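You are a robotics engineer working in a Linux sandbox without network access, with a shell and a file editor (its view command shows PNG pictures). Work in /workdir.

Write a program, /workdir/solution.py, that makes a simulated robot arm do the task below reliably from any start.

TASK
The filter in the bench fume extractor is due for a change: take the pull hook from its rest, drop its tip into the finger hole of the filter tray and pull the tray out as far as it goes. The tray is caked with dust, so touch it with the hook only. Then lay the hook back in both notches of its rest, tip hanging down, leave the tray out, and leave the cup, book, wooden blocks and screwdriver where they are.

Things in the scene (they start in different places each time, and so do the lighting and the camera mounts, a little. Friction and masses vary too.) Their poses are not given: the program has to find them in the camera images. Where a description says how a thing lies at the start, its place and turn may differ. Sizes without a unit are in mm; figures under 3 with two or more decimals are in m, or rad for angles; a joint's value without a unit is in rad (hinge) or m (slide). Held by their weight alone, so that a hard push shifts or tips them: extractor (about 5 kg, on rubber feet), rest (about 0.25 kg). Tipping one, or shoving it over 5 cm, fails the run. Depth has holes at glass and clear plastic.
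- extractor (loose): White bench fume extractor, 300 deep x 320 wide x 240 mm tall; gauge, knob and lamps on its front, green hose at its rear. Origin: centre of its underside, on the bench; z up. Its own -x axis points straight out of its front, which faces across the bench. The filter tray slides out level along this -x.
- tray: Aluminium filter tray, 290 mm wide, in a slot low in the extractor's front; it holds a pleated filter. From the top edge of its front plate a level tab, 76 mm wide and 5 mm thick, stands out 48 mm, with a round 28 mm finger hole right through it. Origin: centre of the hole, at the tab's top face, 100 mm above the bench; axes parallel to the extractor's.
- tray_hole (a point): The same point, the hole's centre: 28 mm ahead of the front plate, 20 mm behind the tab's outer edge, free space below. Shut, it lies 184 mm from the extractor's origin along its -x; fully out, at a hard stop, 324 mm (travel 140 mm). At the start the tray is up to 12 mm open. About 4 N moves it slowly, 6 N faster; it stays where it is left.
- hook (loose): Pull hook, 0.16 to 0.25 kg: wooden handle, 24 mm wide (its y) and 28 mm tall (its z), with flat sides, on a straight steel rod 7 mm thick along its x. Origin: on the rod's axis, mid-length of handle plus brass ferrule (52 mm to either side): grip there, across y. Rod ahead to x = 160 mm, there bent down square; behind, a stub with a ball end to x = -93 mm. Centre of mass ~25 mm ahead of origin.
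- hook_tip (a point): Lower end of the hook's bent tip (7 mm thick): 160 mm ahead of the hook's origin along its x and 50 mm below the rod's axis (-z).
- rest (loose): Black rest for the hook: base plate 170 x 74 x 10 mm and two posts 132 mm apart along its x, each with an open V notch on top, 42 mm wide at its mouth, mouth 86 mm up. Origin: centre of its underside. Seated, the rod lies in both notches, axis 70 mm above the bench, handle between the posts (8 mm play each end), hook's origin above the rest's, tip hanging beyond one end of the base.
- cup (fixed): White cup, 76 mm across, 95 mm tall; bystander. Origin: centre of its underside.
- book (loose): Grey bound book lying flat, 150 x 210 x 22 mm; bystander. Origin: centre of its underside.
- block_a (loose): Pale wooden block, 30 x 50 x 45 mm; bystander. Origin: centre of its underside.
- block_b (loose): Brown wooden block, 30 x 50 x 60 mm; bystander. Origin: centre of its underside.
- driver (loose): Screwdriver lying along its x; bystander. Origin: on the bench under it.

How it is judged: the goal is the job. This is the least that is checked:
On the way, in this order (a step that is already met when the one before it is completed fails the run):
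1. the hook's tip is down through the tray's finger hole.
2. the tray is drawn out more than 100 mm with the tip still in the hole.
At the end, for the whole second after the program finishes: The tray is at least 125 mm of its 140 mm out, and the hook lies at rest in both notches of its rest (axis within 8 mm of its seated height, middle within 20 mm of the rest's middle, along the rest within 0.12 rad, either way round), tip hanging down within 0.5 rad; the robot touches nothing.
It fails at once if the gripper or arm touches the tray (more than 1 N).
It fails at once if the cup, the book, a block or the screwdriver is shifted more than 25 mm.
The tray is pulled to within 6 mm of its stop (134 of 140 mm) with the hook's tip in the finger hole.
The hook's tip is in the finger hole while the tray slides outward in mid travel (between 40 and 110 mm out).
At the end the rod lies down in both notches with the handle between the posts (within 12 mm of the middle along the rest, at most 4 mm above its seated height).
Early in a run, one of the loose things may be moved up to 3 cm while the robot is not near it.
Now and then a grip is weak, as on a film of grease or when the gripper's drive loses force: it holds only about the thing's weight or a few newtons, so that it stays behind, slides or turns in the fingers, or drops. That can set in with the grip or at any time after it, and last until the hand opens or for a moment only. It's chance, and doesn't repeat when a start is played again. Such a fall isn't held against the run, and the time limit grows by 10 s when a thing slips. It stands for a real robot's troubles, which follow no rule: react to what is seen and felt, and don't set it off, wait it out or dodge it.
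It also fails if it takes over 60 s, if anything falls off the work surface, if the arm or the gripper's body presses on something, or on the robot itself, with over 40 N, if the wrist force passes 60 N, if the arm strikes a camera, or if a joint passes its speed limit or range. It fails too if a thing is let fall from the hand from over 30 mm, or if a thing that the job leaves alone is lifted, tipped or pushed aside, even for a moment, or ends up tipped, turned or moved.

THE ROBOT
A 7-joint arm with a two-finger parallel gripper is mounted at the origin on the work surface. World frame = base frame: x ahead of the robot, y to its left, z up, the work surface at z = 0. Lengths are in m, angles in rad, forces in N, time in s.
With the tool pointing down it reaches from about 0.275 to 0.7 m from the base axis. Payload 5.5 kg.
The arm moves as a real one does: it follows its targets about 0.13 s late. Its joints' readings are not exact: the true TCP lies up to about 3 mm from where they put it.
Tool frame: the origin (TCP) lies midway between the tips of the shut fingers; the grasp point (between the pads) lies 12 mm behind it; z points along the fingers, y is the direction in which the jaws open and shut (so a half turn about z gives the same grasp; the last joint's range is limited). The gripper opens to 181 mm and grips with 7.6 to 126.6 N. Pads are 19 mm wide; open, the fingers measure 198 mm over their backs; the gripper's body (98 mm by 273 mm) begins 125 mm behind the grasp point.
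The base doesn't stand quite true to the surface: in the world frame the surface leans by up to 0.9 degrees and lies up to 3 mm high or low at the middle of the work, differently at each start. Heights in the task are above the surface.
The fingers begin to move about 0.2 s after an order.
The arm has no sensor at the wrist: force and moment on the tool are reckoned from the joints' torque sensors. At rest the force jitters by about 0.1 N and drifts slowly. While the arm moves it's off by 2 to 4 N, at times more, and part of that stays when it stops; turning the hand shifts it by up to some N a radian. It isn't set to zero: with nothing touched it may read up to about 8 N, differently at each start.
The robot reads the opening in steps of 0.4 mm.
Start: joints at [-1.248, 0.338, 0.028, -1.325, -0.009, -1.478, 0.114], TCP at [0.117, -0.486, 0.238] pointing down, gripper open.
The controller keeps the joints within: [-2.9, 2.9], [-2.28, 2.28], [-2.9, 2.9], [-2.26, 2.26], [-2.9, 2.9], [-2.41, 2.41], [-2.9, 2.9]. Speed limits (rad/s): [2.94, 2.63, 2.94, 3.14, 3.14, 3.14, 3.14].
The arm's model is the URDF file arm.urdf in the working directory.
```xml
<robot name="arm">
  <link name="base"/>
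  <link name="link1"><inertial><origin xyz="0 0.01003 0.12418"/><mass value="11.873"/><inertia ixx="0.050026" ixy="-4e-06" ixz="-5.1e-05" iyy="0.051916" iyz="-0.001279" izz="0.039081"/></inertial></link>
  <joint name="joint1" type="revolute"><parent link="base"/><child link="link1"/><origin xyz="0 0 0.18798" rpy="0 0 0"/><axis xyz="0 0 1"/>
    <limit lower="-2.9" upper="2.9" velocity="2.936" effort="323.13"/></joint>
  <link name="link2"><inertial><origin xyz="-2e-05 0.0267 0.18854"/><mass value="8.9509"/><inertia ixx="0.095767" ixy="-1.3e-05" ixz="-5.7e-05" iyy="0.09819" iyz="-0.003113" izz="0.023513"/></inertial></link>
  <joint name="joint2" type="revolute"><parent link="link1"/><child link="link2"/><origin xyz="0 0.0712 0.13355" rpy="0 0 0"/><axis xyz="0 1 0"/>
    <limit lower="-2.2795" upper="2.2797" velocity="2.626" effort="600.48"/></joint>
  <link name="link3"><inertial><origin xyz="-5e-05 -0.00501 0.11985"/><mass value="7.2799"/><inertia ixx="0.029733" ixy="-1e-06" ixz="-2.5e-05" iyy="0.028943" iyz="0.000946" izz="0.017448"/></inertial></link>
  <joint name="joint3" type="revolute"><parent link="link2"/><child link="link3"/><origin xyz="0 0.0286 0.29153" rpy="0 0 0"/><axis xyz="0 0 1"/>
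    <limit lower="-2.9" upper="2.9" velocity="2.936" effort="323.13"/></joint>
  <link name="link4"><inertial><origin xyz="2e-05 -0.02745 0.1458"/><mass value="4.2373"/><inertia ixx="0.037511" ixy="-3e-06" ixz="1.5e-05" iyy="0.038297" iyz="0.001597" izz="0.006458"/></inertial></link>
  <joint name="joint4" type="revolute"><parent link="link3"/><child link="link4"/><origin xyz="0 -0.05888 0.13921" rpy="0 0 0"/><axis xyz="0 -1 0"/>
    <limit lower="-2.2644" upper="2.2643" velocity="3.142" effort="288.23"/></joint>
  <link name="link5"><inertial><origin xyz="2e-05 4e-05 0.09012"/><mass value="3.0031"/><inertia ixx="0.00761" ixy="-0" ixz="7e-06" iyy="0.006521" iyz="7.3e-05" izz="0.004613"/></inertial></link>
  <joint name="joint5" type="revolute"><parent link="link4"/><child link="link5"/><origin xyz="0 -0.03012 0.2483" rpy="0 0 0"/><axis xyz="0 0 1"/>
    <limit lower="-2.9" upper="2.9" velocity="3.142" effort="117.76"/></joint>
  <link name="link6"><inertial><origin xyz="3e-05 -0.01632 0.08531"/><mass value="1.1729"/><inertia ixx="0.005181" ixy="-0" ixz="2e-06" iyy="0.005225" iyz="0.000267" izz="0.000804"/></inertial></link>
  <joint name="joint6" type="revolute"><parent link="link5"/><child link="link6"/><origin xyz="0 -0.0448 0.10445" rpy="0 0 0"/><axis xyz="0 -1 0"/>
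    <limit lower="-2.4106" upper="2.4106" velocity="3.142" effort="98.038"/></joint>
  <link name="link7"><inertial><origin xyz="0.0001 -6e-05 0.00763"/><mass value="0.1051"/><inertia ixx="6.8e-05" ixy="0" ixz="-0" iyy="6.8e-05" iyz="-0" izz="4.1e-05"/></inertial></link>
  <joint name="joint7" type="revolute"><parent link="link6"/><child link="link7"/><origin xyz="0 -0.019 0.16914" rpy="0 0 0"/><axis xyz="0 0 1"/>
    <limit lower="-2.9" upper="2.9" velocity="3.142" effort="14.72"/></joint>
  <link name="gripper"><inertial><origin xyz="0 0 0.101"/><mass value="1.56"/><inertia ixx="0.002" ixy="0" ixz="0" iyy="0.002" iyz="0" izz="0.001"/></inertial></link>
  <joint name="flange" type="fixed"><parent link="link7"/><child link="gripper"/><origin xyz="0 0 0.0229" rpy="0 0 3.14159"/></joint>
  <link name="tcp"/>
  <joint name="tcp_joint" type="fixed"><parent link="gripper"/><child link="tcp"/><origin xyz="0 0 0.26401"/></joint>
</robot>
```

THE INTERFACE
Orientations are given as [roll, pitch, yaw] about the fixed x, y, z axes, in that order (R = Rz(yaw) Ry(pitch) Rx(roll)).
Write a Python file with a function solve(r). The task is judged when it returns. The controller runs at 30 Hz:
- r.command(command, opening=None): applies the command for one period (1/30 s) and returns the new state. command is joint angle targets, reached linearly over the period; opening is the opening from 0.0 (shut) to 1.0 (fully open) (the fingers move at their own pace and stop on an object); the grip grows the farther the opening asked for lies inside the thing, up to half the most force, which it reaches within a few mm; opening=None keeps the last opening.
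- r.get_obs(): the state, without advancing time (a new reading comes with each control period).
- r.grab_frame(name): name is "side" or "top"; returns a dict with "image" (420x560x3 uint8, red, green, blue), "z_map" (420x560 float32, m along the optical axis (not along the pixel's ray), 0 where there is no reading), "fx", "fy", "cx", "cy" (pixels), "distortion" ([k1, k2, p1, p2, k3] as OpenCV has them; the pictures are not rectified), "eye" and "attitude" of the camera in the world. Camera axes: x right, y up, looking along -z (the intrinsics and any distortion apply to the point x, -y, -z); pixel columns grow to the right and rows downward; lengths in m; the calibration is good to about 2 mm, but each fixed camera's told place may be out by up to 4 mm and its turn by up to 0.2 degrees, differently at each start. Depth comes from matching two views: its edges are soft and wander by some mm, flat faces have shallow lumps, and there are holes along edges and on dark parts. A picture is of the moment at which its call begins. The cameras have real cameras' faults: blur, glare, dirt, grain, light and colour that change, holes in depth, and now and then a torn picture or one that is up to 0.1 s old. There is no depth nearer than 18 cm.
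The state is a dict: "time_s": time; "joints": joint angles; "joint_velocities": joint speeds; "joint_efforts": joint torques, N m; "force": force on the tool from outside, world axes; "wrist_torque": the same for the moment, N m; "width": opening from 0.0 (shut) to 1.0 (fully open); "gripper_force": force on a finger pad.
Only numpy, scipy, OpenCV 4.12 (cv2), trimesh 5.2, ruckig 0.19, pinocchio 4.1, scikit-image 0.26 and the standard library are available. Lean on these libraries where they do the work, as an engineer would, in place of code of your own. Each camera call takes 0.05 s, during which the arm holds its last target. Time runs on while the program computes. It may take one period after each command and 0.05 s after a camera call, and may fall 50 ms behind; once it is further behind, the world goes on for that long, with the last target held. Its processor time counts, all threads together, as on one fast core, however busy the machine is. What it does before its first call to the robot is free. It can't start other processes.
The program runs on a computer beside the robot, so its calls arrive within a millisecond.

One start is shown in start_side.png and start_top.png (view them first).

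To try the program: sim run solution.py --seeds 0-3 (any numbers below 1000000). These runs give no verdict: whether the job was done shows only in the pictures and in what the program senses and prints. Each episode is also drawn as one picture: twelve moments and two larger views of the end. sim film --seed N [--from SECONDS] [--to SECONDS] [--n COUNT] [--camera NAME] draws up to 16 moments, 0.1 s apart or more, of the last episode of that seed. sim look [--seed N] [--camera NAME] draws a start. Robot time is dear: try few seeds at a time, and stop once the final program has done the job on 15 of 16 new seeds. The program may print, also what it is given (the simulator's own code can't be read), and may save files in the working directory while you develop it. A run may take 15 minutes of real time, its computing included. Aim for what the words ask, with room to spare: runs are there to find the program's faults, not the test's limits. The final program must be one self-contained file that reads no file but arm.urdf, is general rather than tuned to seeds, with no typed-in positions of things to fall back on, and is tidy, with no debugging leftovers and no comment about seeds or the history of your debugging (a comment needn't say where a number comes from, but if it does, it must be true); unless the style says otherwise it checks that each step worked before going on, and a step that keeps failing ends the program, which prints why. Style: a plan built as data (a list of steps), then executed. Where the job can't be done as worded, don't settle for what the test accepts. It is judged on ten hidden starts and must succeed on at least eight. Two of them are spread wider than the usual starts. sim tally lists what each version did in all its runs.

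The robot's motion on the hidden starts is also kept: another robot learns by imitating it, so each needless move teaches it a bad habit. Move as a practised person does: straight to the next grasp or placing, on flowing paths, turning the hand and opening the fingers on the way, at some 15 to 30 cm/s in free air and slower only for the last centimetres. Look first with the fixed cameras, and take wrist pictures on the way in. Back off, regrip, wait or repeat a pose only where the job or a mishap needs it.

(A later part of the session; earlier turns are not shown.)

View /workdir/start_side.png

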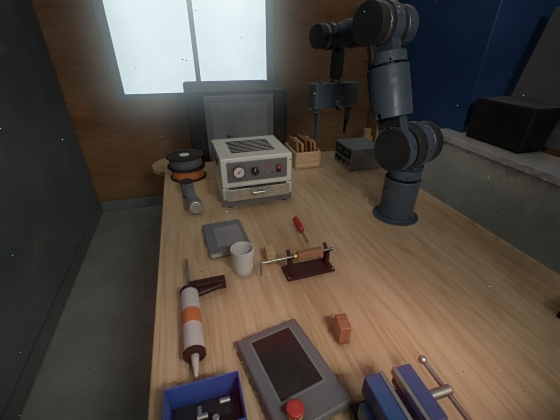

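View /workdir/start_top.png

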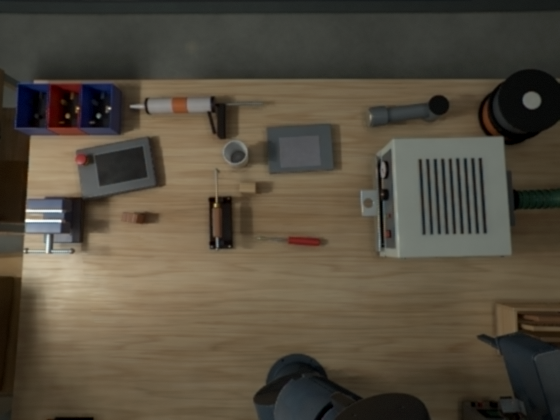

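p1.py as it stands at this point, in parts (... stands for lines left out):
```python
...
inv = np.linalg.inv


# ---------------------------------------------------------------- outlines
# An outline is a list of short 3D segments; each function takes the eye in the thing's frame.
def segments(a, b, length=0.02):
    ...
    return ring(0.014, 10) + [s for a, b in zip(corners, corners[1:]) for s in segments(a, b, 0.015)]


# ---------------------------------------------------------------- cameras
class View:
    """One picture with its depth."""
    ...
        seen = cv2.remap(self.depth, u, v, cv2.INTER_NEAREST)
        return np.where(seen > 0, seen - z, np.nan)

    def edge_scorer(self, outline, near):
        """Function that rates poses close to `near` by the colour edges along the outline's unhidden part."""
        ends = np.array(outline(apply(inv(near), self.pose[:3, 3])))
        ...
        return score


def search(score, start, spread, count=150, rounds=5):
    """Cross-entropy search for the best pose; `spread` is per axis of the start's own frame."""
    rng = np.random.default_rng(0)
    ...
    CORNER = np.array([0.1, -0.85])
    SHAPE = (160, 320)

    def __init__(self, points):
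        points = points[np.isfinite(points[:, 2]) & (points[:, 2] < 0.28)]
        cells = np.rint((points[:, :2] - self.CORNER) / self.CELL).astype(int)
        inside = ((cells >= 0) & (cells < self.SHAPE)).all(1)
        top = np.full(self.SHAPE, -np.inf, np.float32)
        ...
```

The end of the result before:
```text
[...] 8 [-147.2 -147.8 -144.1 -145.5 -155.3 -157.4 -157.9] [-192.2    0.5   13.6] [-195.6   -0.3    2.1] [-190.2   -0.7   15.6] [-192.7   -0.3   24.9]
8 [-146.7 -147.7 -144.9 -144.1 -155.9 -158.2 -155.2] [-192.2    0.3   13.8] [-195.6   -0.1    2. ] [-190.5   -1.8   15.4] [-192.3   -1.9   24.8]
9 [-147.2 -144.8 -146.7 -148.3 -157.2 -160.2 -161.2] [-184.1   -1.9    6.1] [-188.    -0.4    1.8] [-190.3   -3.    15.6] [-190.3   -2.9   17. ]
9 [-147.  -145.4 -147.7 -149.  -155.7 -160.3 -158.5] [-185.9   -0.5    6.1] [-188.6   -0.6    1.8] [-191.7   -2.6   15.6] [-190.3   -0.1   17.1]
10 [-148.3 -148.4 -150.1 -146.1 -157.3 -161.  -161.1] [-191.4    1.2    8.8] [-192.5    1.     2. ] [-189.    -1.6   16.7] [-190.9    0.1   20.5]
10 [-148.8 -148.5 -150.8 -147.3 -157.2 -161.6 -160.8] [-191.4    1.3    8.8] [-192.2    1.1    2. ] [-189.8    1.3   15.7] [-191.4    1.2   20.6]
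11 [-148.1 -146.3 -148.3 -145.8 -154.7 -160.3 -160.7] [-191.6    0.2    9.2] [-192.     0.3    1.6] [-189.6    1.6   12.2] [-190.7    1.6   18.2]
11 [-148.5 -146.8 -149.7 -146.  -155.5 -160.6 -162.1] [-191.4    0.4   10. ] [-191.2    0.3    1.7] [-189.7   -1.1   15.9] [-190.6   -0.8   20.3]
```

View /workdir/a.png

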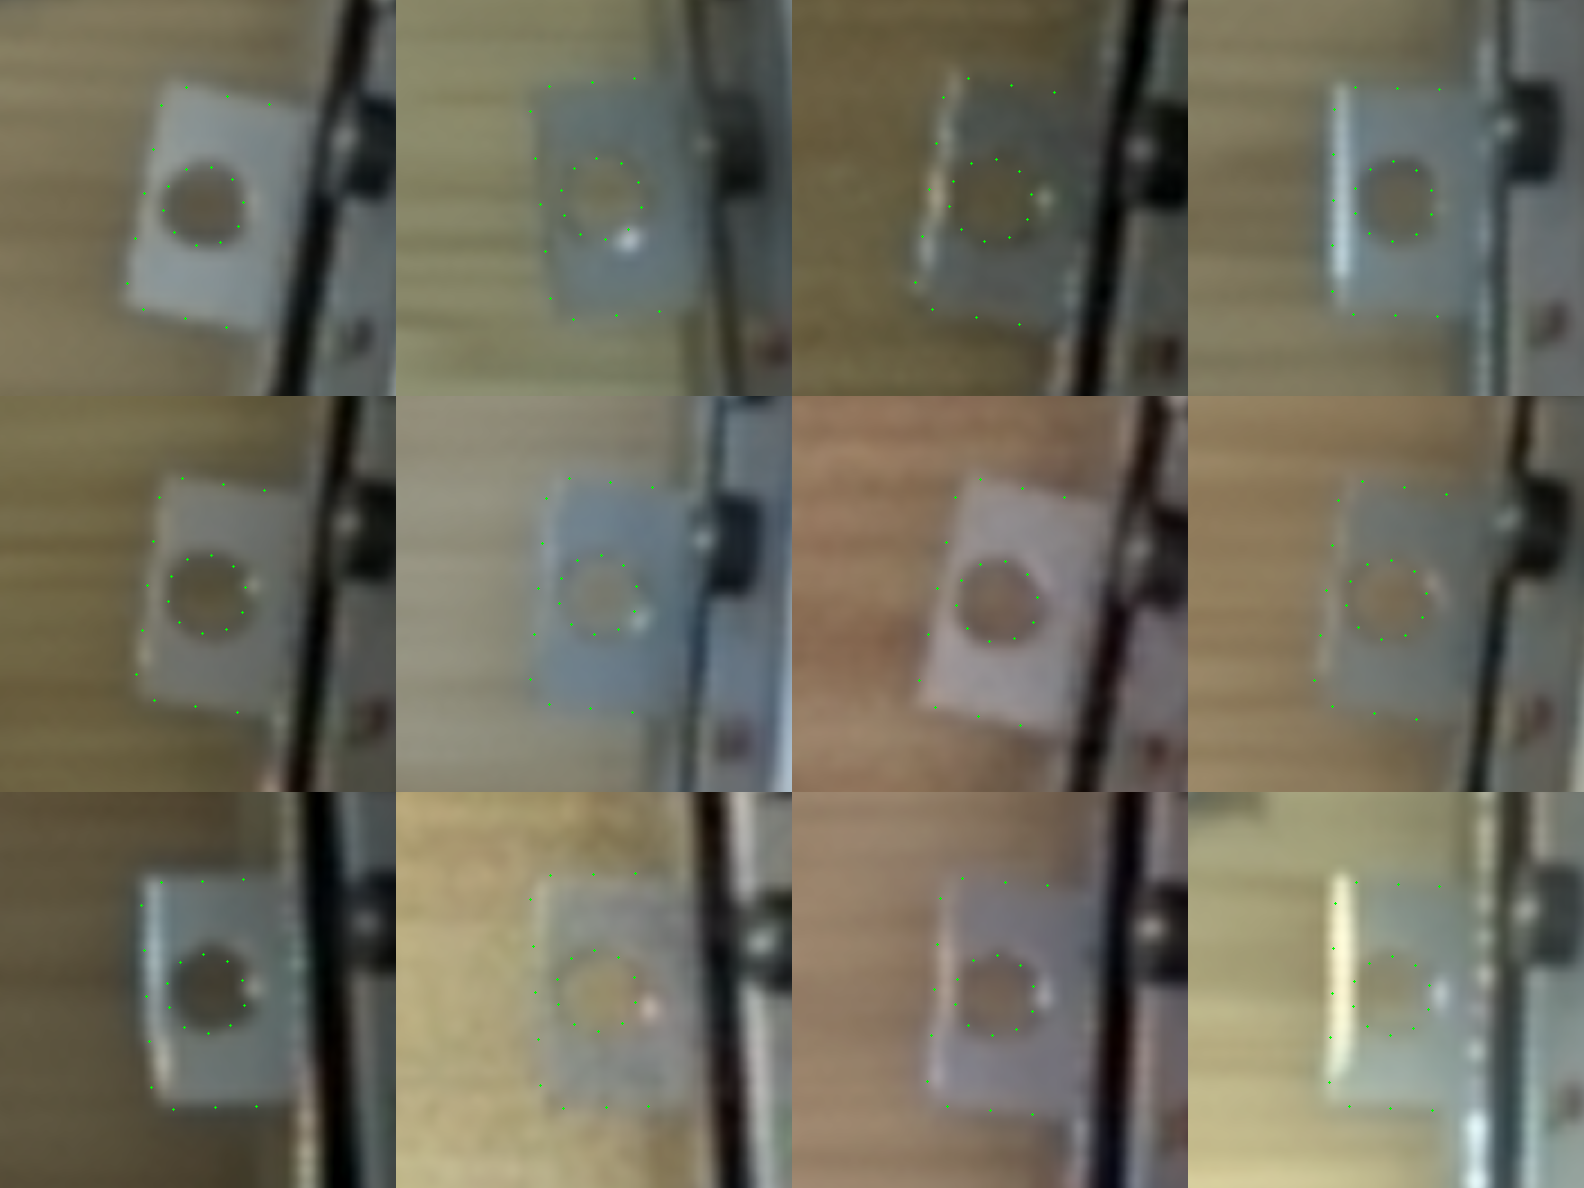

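```bash
cd /workdir; python3 - <<'E'
s=open('p1.py').read()
# shapes
a=s.index('# ---------------------------------------------------------------- outlines');b=s.index('# ---------------------------------------------------------------- cameras')
s=s[:a]+'''# ---------------------------------------------------------------- how things look
@dataclass
class Look:
    """What a thing shows to an eye, in the thing's own frame."""
    edges: list         # short segments along which the colour changes
    solid: list         # points on its surface, just inside its outline
    free: list          # points just outside its outline
    relief: float       # least depth step from the thing to what lies behind it


def segments(a, b, length=0.02):
    ends = np.linspace(a, b, max(1, round(np.linalg.norm(np.subtract(b, a)) / length)) + 1)
    return list(zip(ends[:-1], ends[1:]))


def unit(vector):
    return vector / np.linalg.norm(vector)


def flat_look(outlines, length, margin, relief):
    """A level plate, given as polylines that have the plate on their left."""
    edges = [s for line in outlines for a, b in itertools.pairwise(line) for s in segments(a, b, length)]
    a, b = np.swapaxes(edges, 0, 1)
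    inward = np.cross(UP, b - a) * margin / np.linalg.norm(b - a, axis=1)[:, None]
    return Look(edges, list((a + b) / 2 + inward), list((a + b) / 2 - inward), relief)


def hook_look(eye):
    toward = unit(eye * (0, 1, 1))
    across = np.array([0, -toward[2], toward[1]])
    side = np.sign(across) * (0, 0.007, 0.009) + 0.005 * across       # the handle's corners are rounded
    back, front = np.array([-0.052, 0, 0]), np.array([0.038, 0, 0])
    rim = 0.008 * np.sign(eye[0]) * toward
    look = Look([], [], [], 0.03)
    for a, b in ((back + side, front + side), (back - side, front - side),
                 (back + rim - side, back + rim + side), (front - rim - side, front - rim + side)):
        look.edges += segments(a, b, 0.013)
    for p in np.linspace(0.9 * back, 0.9 * front, 7):
        look.solid += [p + 0.013 * toward + k * side for k in (-0.5, 0.5)]
        look.free += [p + 0.013 * toward + k * side for k in (-1.7, 1.7)]
    bend = TIP * (1, 0, 0)
    for a, b in (((0.075, 0, 0), bend), ((-0.085, 0, 0), (-0.055, 0, 0)), (bend, TIP)):
        out = unit(np.cross(np.subtract(b, a), eye - a))
        for ends in segments(a, b):
            look.edges += [(ends[0] + k * out, ends[1] + k * out) for k in (-0.0035, 0.0035)]
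            middle = np.mean(ends, 0)
            look.solid += [middle, middle]
            look.free += [middle + k * out for k in (-0.011, 0.011)]
    return look


def rest_look(eye):
    """The silhouette of the base plate, which is too thin to show in depth."""
    bounds = np.array([(-0.085, -0.037, 0), (0.085, 0.037, 0.010)])
    facing = np.array([eye < bounds[0], eye > bounds[1]])
    edges = []
    for k, s, t in itertools.product(range(3), (0, 1), (0, 1)):
        i, j = (k + 1) % 3, (k + 2) % 3
        if facing[s, i] != facing[t, j]:
            ends = bounds.copy()
            ends[:, i], ends[:, j] = bounds[s, i], bounds[t, j]
            edges += segments(*ends)
    return Look(edges, [], [], 0.01)


def lid_look(_eye):
    x, y, z = BOX_DEPTH / 2 - 0.001, BOX_WIDTH / 2 - 0.001, BOX_HEIGHT
    return flat_look([[(-x, -y, z), (x, -y, z), (x, y, z), (-x, y, z)]], 0.03, 0.008, 0.1)


def tab_look(_eye):
    turn = np.linspace(0, -2 * np.pi, 11)
    hole = 0.014 * np.c_[np.cos(turn), np.sin(turn), 0 * turn]
    rim = [(0.020, 0.038, 0), (-0.020, 0.038, 0), (-0.020, -0.038, 0), (0.020, -0.038, 0)]
    return flat_look([hole, rim], 0.012, 0.0045, 0.1)


'''+s[b:]
a=s.index('    def edge_scorer');b=s.index('def search(')
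s=s[:a]+'''    def depth_scorer(self, look):
        """Function that rates poses by how well depth shows the thing and the space around it."""
        points, count = np.array(look.solid + look.free), len(look.solid)

        def score(T):
            behind = self.clearance(T, points)
            there = np.where(behind > -0.02, 1 - 2 * np.clip(behind / look.relief, 0, 1), 0)
            return (there[:, :count].mean(1) - there[:, count:].mean(1)) / 2
        return score

    def edge_scorer(self, look, near):
        """Function that rates poses close to `near` by the colour edges along the unhidden outline."""
        ends = np.array(look.edges)
        hidden = self.clearance(near, ends.mean(1))[0] < -0.035
        u, v, _ = (c.reshape(-1, 2) for c in self.project(near, ends.reshape(-1, 3)))
        normal = np.c_[v[:, 1] - v[:, 0], u[:, 0] - u[:, 1]]
        length = np.linalg.norm(normal, axis=1)
        normal = (normal / np.maximum(length, 1e-6)[:, None]).astype(np.float32)
        weight = np.minimum(length, 4.0) * ~hidden / np.minimum(length, 4.0).sum()
        points = np.concatenate([ends[:, 0] + s * (ends[:, 1] - ends[:, 0]) for s in (0.25, 0.75)])

        def score(T):
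            u, v, _ = self.project(T, points)
            gx, gy = (cv2.remap(g, u, v, cv2.INTER_LINEAR).reshape(len(u), 2, -1, 3).sum(1) for g in self.gradient)
            across = gx * normal[:, :1] + gy * normal[:, 1:]
            return (np.einsum("ijk,ijk->ij", across, across) / 4) ** 0.25 @ weight
        return score

    def look(self, shape, T):
        return shape(apply(inv(T), self.pose[:3, 3]))

    def scorer(self, shape, near):
        look = self.look(shape, near)
        edges = self.edge_scorer(look, near)
        if not look.solid:
            return edges
        depth = self.depth_scorer(look)
        return lambda T: edges(T) + 0.7 * depth(T)


def fit(views, shape, near, spread, **effort):
    """Best pose of a thing close to `near`, and its mean rating per view."""
    scorers = [view.scorer(shape, near) for view in views]
    return search(lambda T: sum(score(T) for score in scorers) / len(scorers), near, spread, **effort)


'''+s[b:]
open('p1.py','w').write(s)
E
cat > p2.py <<'E'


def tray_plate(view, extractor):
    """Distance of the finger hole from the extractor's origin, from the depth of the tray's front plate."""
    x, y, z = apply(inv(extractor), view.cloud().reshape(-1, 3)).T
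    plate = (np.abs(y) < 0.13) & (np.abs(z - 0.07) < 0.014) & (x < -0.13) & (x > -HOLE_SHUT - TRAVEL)
    return 0.028 - np.median(x[plate]) if plate.sum() > 30 else np.nan


class Scene:
    """What the cameras have found: the bench, the rest, the extractor and the finger hole."""

    def __init__(self, robot):
        self.robot = robot
        self.mount = {"top": np.eye(4), "side": np.eye(4)}      # corrections to the cameras' told poses
        self.bench = self.rest = self.extractor = self.hole = self.heights = None

    def view(self, name):
        view = View(name, self.robot.grab_frame(name))
        view.pose = self.mount[name] @ view.pose
        return view

    def survey(self):
        """Find everything, bring the two cameras into agreement, and return the hook's pose."""
        self.mount = {name: np.eye(4) for name in self.mount}
        views = top, side = self.view("top"), self.view("side")
        benches = [fit_bench(view.cloud()) for view in views]
        self.heights = HeightMap(views, benches)
        seat = self.heights.find_loaded_rest() @ pose(SEAT_HEIGHT * UP)
        box = self.heights.find_extractor(seat[:3, 3])
        seat = max((seat, seat @ pose(yaw=np.pi)), key=lambda T: sum(
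            fit([view], hook_look, bench @ T, (0.005, 0.004, 0, 0, 0, 0.04), count=60, rounds=2)[1]
            for view, bench in zip(views, benches)))
        hooks = [fit_seated([view], bench @ seat) for view, bench in zip(views, benches)]
        boxes = [fit([view], lid_look, bench @ box, (0.005, 0.005, 0, 0, 0, 0.02))[0] for view, bench in zip(views, benches)]
        self.extractor = boxes[0]
        hole = self.fit_hole(top, 0.006)
        side_box = benches[1] @ inv(benches[0]) @ boxes[0]
        side_box = side_box @ pose((0, (inv(side_box) @ boxes[1])[1, 3], 0))
        reach = tray_plate(side, side_box)
        pairs = [(hooks[0][0][:3, 3], hooks[1][0][:3, 3], (0, 1))]
        if np.isfinite(reach):
            pairs.append((hole[:3, 3], apply(side_box, np.array([-reach, 0, TAB_HEIGHT])), (0, 1)))
        pairs = [pair for pair in pairs if np.linalg.norm(pair[0] - pair[1]) < 0.018]
        pairs += [(*(apply(bench, np.array(p)) for bench in benches), (2,)) for p in ((0.2, 0, 0), (0.6, 0.4, 0), (0.6, -0.3, 0))]
        self.mount["top"], self.mount["side"] = reconcile(views, pairs)
        print("pairs", [np.round(1e3 * (a - b), 1) for a, b, _ in pairs])
        self.bench, self.extractor, self.hole = (self.mount["top"] @ T for T in (benches[0], boxes[0], hole))
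        hook, self.rest = (blend(self.mount["top"] @ a, self.mount["side"] @ b) for a, b in zip(*hooks))
        return hook

    def fit_hole(self, top, out):
        near = self.extractor @ pose((-HOLE_SHUT - out, 0, TAB_HEIGHT))
        hole, rating = fit([top], tab_look, near, (0.006, 0.002, 0, 0, 0, 0))
        print("hole", rating, (inv(self.extractor) @ hole)[:3, 3])
        return hole


def fit_seated(views, near):
    """Poses of the hook and of the rest in which it lies."""
    below = pose(-SEAT_HEIGHT * UP)
    scorers = [(view.scorer(hook_look, near), view.scorer(rest_look, near @ below)) for view in views]
    hook, _ = search(lambda T: sum(h(T) + 0.5 * r(T @ below) for h, r in scorers), near, (0.005, 0.004, 0, 0, 0, 0.04), count=100)
    along = (0.003, 0, 0, 0, 0, 0)
    rest, _ = search(lambda T: sum(r(T) for _, r in scorers), hook @ below, along, count=40, rounds=2)
    hook, _ = search(lambda T: sum(h(T) for h, _ in scorers), hook, along, count=40, rounds=2)
    return hook, rest


def reconcile(views, pairs):
    """The likeliest small moves of the two cameras that make their sightings of the same points agree."""
    prior = np.tile([0.002] * 3 + [0.0018] * 3, 2)
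    rows, gaps = [], []
    for a, b, axes in pairs:
        moves = [np.c_[np.eye(3), -pin.skew(p - view.pose[:3, 3])] for p, view in zip((a, b), views)]
        rows += list(np.c_[moves[0], -moves[1]][list(axes)] * prior)
        gaps += list((b - a)[list(axes)])
    A = np.array(rows)
    twists = (prior * (A.T @ np.linalg.solve(A @ A.T + 0.0012 ** 2 * np.eye(len(A)), gaps))).reshape(2, 6)
    return [pose(view.pose[:3, 3]) @ move @ pose(-view.pose[:3, 3]) for view, move in zip(views, nudges(twists))]


# ---------------------------------------------------------------- the arm
DOWN = pose(roll=np.pi)


@dataclass
class Via:
    """A point of a path: the hand's pose, the speed on the way to it, and how widely its corner is cut."""
    pose: np.ndarray
    speed: float
    radius: float = 0.0


class Arm:
    """Moves the grasp point (between the pads) along smooth paths. A hand pose has z up and y along the jaws."""
    LEVER = 0.16            # m of path that one radian of turn counts for
    ACCELERATION = 0.8

    def __init__(self):
        self.model = pin.buildModelFromUrdf("arm.urdf")
        self.data = self.model.createData()
        self.tcp = self.model.getFrameId("tcp")
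        self.hand = pose((0, 0, -PAD_DEPTH)) @ DOWN
        self.robot = self.state = self.target = self.opening = None

    def connect(self, robot):
        self.robot, self.state = robot, robot.get_obs()
        self.target = np.array(self.state["joints"])

    def forward(self, joints):
        pin.framesForwardKinematics(self.model, self.data, joints)
        return self.data.oMf[self.tcp].homogeneous @ self.hand

    def inverse(self, T, joints):
        """Joints near the given ones that put the hand at T, with the elbow drawn towards upright."""
        goal = T @ inv(self.hand)
        drift = np.array([0, 0, -0.03 * joints[2], 0, 0, 0, 0])
        for _ in range(4):
            J = pin.computeFrameJacobian(self.model, self.data, joints, self.tcp, pin.LOCAL_WORLD_ALIGNED)
            now = self.forward(joints) @ inv(self.hand)
            error = np.r_[goal[:3, 3] - now[:3, 3], pin.log3(goal[:3, :3] @ now[:3, :3].T)]
            joints = joints + drift + J.T @ np.linalg.solve(J @ J.T + 1e-5 * np.eye(6), error - J @ drift)
            drift = np.zeros(7)
        return joints

    @property
    def pose(self):
        return self.forward(np.array(self.state["joints"]))

    @property
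    def aim(self):
        return self.forward(self.target)

    @property
    def width(self):
        return self.state["width"] * MAX_OPENING

    def set_opening(self, width):
        self.opening = width / MAX_OPENING

    def tick(self, joints=None):
        if joints is not None:
            self.target = joints
        self.state = self.robot.command(self.target, self.opening)

    def wrist_for(self, T):
        """Rough angle of the last joint with the hand at T, taking the shorter turn from where it is."""
        now = self.aim
        turn = (heading(T) - heading(now) + np.pi) % (2 * np.pi) - np.pi
        return self.target[6] - turn + np.arctan2(T[1, 3], T[0, 3]) - np.arctan2(now[1, 3], now[0, 3])

    def trajectory(self, vias):
        """Hand poses, one per period, through the vias with rounded corners and smooth speed."""
        nodes = np.array([np.r_[T[:3, 3], pin.rpy.matrixToRpy(T[:3, :3])] for T in [self.aim] + [v.pose for v in vias]])
        nodes[:, 5] = np.unwrap(nodes[:, 5])
        nodes[:, 3:] *= self.LEVER
        legs = np.diff(nodes, axis=0)
        lengths = np.maximum(np.linalg.norm(legs, axis=1), 1e-9)
        points, limits = [nodes[:1]], [[0.0]]
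        for k, via in enumerate(vias):
            corner, last = nodes[k + 1], k == len(vias) - 1
            back = 0 if last else min(via.radius / lengths[k], 1) * legs[k]
            back = back * min(1, np.linalg.norm(corner - points[-1][-1]) / (np.linalg.norm(back) + 1e-12))
            points.append(np.linspace(points[-1][-1], corner - back, 80)[1:])
            limits.append(np.full(79, via.speed))
            if not last and via.radius:
                on = min(via.radius / lengths[k + 1], 0.7) * legs[k + 1]
                t = np.linspace(0, 1, 40)[1:, None]
                points.append(corner - (1 - t) ** 2 * back + t ** 2 * on)
                limits.append(np.linspace(via.speed, vias[k + 1].speed, 39))
        points, speed = np.vstack(points), np.concatenate(limits)
        keep = np.r_[True, np.linalg.norm(np.diff(points, axis=0), axis=1) > 1e-8]
        points, speed = points[keep], speed[keep]
        if len(points) < 3:
            return []
        steps = np.linalg.norm(np.diff(points, axis=0), axis=1)
        bend = np.linalg.norm(np.diff(np.diff(points, axis=0) / steps[:, None], axis=0), axis=1) / steps[1:]
        speed[1:-1] = np.minimum(speed[1:-1], np.maximum(np.sqrt(self.ACCELERATION / (bend + 1e-9)), 0.03))
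        speed[-1] = 0
        gain = 2 * self.ACCELERATION * np.r_[0, np.cumsum(steps)]
        speed = np.sqrt(np.maximum(np.minimum(np.minimum.accumulate(speed ** 2 - gain) + gain,
                                              np.minimum.accumulate((speed ** 2 + gain)[::-1])[::-1] - gain), 0))
        times = np.r_[0, np.cumsum(2 * steps / (speed[1:] + speed[:-1]))]
        ticks = np.arange(-2 * DT, times[-1] + 3 * DT, DT)
        path = gaussian_filter1d([np.interp(ticks, times, c) for c in points.T], 1.2, mode="nearest", radius=2).T
        return [pose(p[:3], *p[3:] / self.LEVER) for p in path[1:]]

    def move(self, vias, until=None):
        """Follow a path; stop early, and return True, once `until()` holds."""
        for T in self.trajectory(vias):
            joints = self.inverse(T, self.target)
            if (np.abs(joints) > self.model.upperPositionLimit - 0.03).any() or distance(self.forward(joints), T) > 0.002:
                raise Failed("the pose is out of the arm's reach")
            periods = int(np.ceil((np.abs(joints - self.target) / (0.75 * DT * self.model.velocityLimit)).max()))
            for step in np.linspace(self.target, joints, max(periods, 1) + 1)[1:]:
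                self.tick(step)
            if until and until():
                return True
        return False

    def settle(self, until=None):
        """Let the arm catch up with its target."""
        for _ in range(12):
            if np.abs(self.state["joint_velocities"]).max() < 0.015:
                break
            self.tick()
            if until and until():
                return True
        return False
E
python3 - <<'E'
s=open('/workdir/p1.py').read()
s=s.replace('''    def __init__(self, points):
        points = points[np.isfinite(points[:, 2]) & (points[:, 2] < 0.28)]
''','''    def __init__(self, views, benches):
        points = np.vstack([cv2.transform(view.cloud(), inv(bench)[:3]).reshape(-1, 3) for view, bench in zip(views, benches)])
        points = points[(points[:, 2] > -0.03) & (points[:, 2] < 0.28)]
''')
open('/workdir/p1.py','w').write(s)
E
cat > p3.py <<'E'

def solve(r):
    arm=Arm(); arm.connect(r); sc=Scene(r)
    hook=sc.survey(); arm.tick(); print('t',arm.state['time_s'],heading(arm.pose))
    def snap(tag):
        r.mark(tag); r.grab_frame('top'); r.grab_frame('side')
    g=min((hook,hook@pose(yaw=np.pi)),key=lambda T:abs(arm.wrist_for(T)))
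    held=inv(g)@hook
    print(arm.wrist_for(g))
    arm.set_opening(.052)
    a=arm.aim
    mid=shifted(blend(a,g,.35),0); mid[2,3]=.29
    arm.move([Via(mid,.3,.25),Via(shifted(g,.13*UP),.3,.1),Via(shifted(g,.03*UP),.2),Via(g,.08)]); arm.settle()
    snap('pre'); arm.set_opening(0)
    for i in range(20): arm.tick()
    snap('gripped')
    H=lambda T:T@inv(held)
    over=sc.hole@pose((-.161,0,.065))
    up=shifted(hook,.11*UP)
    arm.move([Via(H(shifted(hook,.02*UP)),.12),Via(H(up),.25,.06),Via(H(over@pose((-.04,0,.015))),.3,.06),Via(H(over),.12)]);arm.settle()
    snap('hover')
    f0=arm.state['force'].copy()
    ins=sc.hole@pose((-.161,0,.02))
    arm.move([Via(H(ins),.05)],lambda:arm.state['force'][2]-f0[2]>8);arm.settle()
    snap('in')
    f0=arm.state['force'].copy();ax=sc.hole[:3,0]
    out=sc.extractor@pose((-HOLE_SHUT-TRAVEL-HOLE_PLAY-.16,0,.12))
    print(arm.move([Via(H(out@pose((.015,0,0))),.1),Via(H(out@pose((-.012,0,0))),.02)],lambda:(arm.state['force']-f0)@ax>14))
    print('stop',(inv(out)@arm.pose@held)[:3,3])
    arm.settle();snap('out')
    c=arm.pose@held@pose((.007,0,0))
    arm.move([Via(H(c),.06,.006),Via(H(shifted(c,.065*UP)),.15,.025),Via(H(up),.3,.06),Via(H(shifted(hook,.02*UP)),.15),Via(H(shifted(hook,.001*UP)),.04)]);arm.settle()
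    snap('seated')
    arm.set_opening(.052)
    for i in range(14): arm.tick()
    arm.move([Via(shifted(g,.1*UP),.2)]);arm.settle();snap('end')
    r.log['scene']=(sc.mount,sc.bench,sc.rest,sc.extractor,sc.hole,hook,held)
E
cat > harness.py <<'E'

_solve=solve
class _R:
    def __init__(s,r): s.r=r; s.log=dict(states=[],frames=[],marks=[]); s.t=0
    def get_obs(s): return s.r.get_obs()
    def mark(s,tag): s.log['marks'].append((tag,s.t,len(s.log['frames'])))
    def command(s,q,o=None):
        st=s.r.command(q,o); s.t=st['time_s']; s.log['states'].append(dict(st,q=np.array(q),o=o)); return st
    def grab_frame(s,n):
        st=s.r.get_obs(); f=s.r.grab_frame(n); s.log['frames'].append((n,f,st)); return f
def solve(r):
    import pickle,os
    R=_R(r)
    try: _solve(R)
    finally:
        e=R.log['frames'][0][1]['eye']; key=int(abs(e[0])*1e6)%100000
        print('log',key); pickle.dump(R.log,open(f'/workdir/logs/{key}.pkl','wb'))
E
mkdir -p logs; cat p1.py p2.py p3.py harness.py > dev.py; sim run dev.py --seeds 0-1; ls pics
```

```text
seed 0: ran (19.02 s, 0.12 s of it while the program computed)
  peaks (forces smoothed over 0.04 s; joint_speed as a share of its limit): {'wrist_N': 48.85, 'joint_speed': 0.33}
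  printed:
    hole 1.71628999710083 [-0.19283643  0.0004936   0.1       ]
    pairs [array([1.1, 0.6, 3.7]), array([-2.2,  0.1,  5.3]), array([0. , 0. , 3.4]), array([-0. ,  0. ,  4.1]), array([ 0. , -0. ,  5.6])]
    t 0.25 -1.3349576736408189
    0.6528688546331449
    False
    stop [-1.14925863e-02 -7.01965381e-06 -5.28169273e-05]
    log 28957
seed 1: ran (19.22 s, 0.08 s of it while the program computed)
  peaks (forces smoothed over 0.04 s; joint_speed as a share of its limit): {'wrist_N': 11.1, 'joint_speed': 0.33}
  printed:
    hole 1.1181039810180664 [-0.18951653 -0.00161367  0.1       ]
    pairs [array([-2.5,  6.6, -5.1]), array([-7.6,  3.8, -6.8]), array([ 0. ,  0. , -7.2]), array([ 0. , -0. , -4.6]), array([ 0.,  0., -7.])]
    t 0.2167 -1.3349659722087561
    0.8427600640648715
    False
    stop [-1.14614156e-02 -1.91508850e-06 -2.12022160e-05]
    log 45602
seed 0 drawn, picture: /workdir/pics/film_16_0.png
seed 1 drawn, picture: /workdir/pics/film_16_1.png
2 run
film_16_0.png
film_16_1.png
```

View /workdir/pics/film_16_0.png

```bash
cd /workdir; python3 -c "import matplotlib" ; cat > plot.py <<'E'
exec(open('p1.py').read()+open('p2.py').read())
import pickle,sys
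def panel(t,Y,marks,name,W=1800,H=210,lim=None):
    im=np.full((H,W,3),255,np.uint8);Y=np.array(Y).reshape(len(t),-1);lo,hi=lim or (Y.min(),Y.max()+1e-6)
    X=lambda x:int((x-t[0])/(t[-1]-t[0])*(W-60)+55);V=lambda y:int(H-10-(y-lo)/(hi-lo)*(H-25))
    for y in np.linspace(lo,hi,5): cv2.line(im,(55,V(y)),(W,V(y)),(220,)*3);cv2.putText(im,f'{y:.3g}',(0,V(y)+4),0,.4,(0,0,0))
    for s in range(int(t[0])+1,int(t[-1])+1): cv2.line(im,(X(s),0),(X(s),H),(235,)*3);cv2.putText(im,str(s),(X(s),H-1),0,.35,(0,0,0))
    for m in marks: cv2.line(im,(X(m[1]),0),(X(m[1]),H),(150,)*3);cv2.putText(im,m[0],(X(m[1]),10),0,.4,(0,0,0))
    for y,c in zip(Y.T,[(0,0,255),(0,160,0),(255,0,0),(0,0,0)]): cv2.polylines(im,[np.array([(X(a),V(b)) for a,b in zip(t,y)])],False,c,1,cv2.LINE_AA)
    cv2.putText(im,name,(60,25),0,.5,(0,0,0));return im
out=[];arm=Arm()
for k in sys.argv[1:]:
    L=pickle.load(open(f'logs/{k}.pkl','rb'));S=L['states'];t=np.array([s['time_s'] for s in S]);g=lambda n:np.array([s[n] for s in S]);M=L['marks']
    P=np.array([arm.forward(q)[:3,3] for q in g('joints')])
    out+=[panel(t,g('force')-g('force')[0],M,'force'),panel(t,g('wrist_torque')-g('wrist_torque')[0],M,'torque'),panel(t,np.c_[np.minimum(g('width')*181,70),g('gripper_force')],M,'width,gf'),panel(t,np.gradient(P,t,axis=0),M,'vel')]
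cv2.imwrite('a.png',np.vstack(out))
E
python3 plot.py 28957 45602
cat > fr.py <<'E'
import pickle,sys,cv2,numpy as np
L=pickle.load(open(f'logs/{sys.argv[1]}.pkl','rb'));ims=[]
for n,f,st in L['frames'][int(sys.argv[2]):int(sys.argv[3])]:
    im=f['image'][...,::-1];im=im[130:310,160:430] if n=='top' else im[140:320,170:440]
    im=cv2.resize(im,None,fx=2.3,fy=2.3,interpolation=cv2.INTER_CUBIC);cv2.putText(im,f"{st['time_s']:.2f}",(5,20),0,.6,(0,255,0));ims.append(im)
while len(ims)%3: ims.append(ims[0]*0)
cv2.imwrite('b.png',np.vstack([np.hstack(ims[i:i+3]) for i in range(0,len(ims),3)]))
E
python3 fr.py 45602 2 14
```

View /workdir/a.png

View /workdir/b.png

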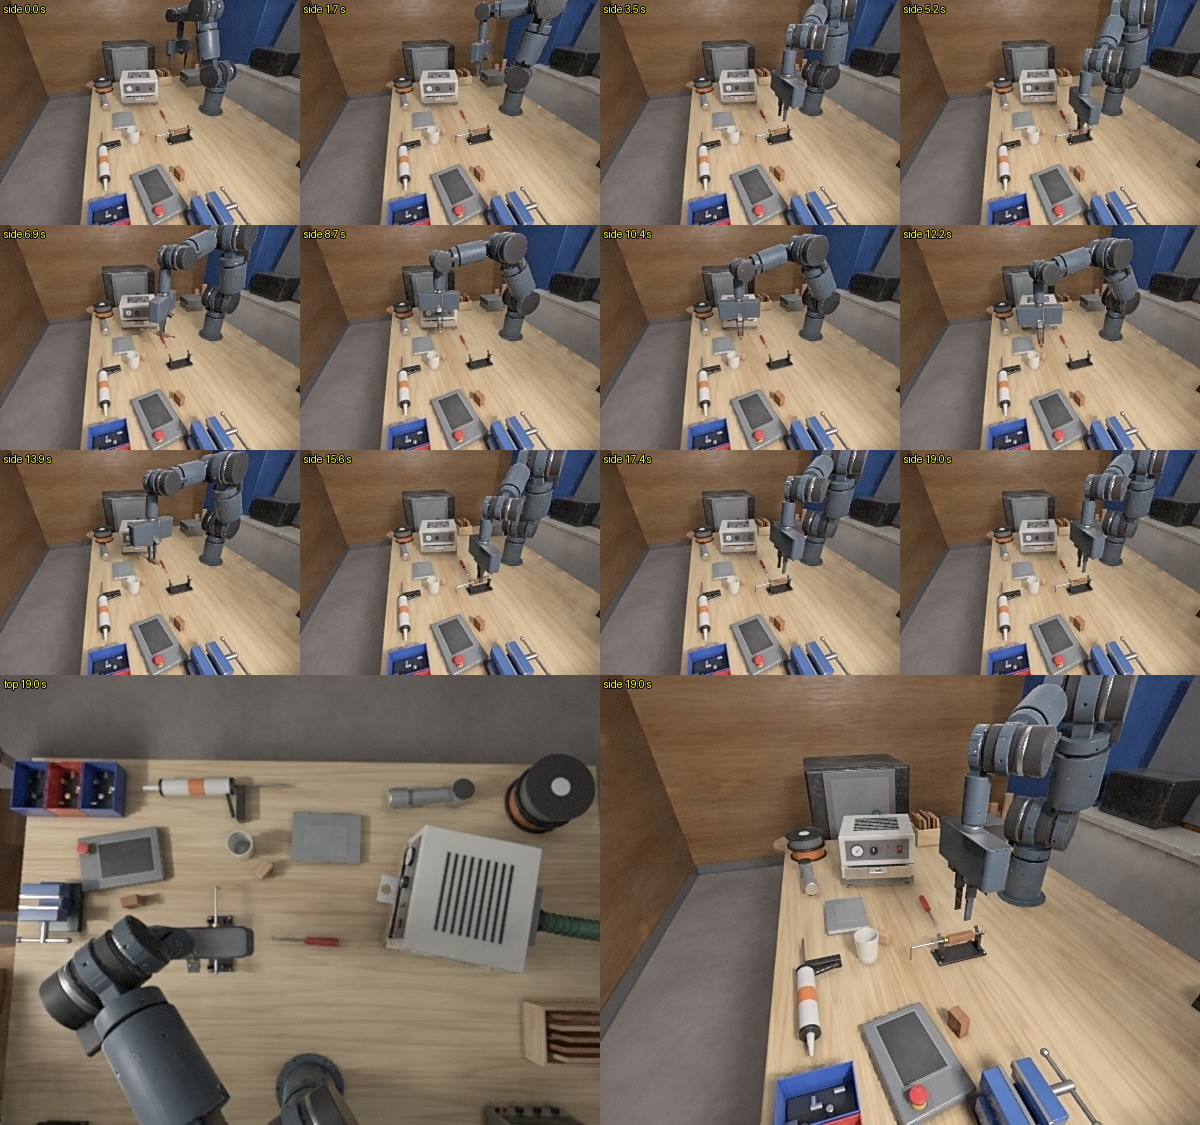

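```text
Traceback (most recent call last):
  File "<string>", line 1, in <module>
    import matplotlib
ModuleNotFoundError: No module named 'matplotlib'
```

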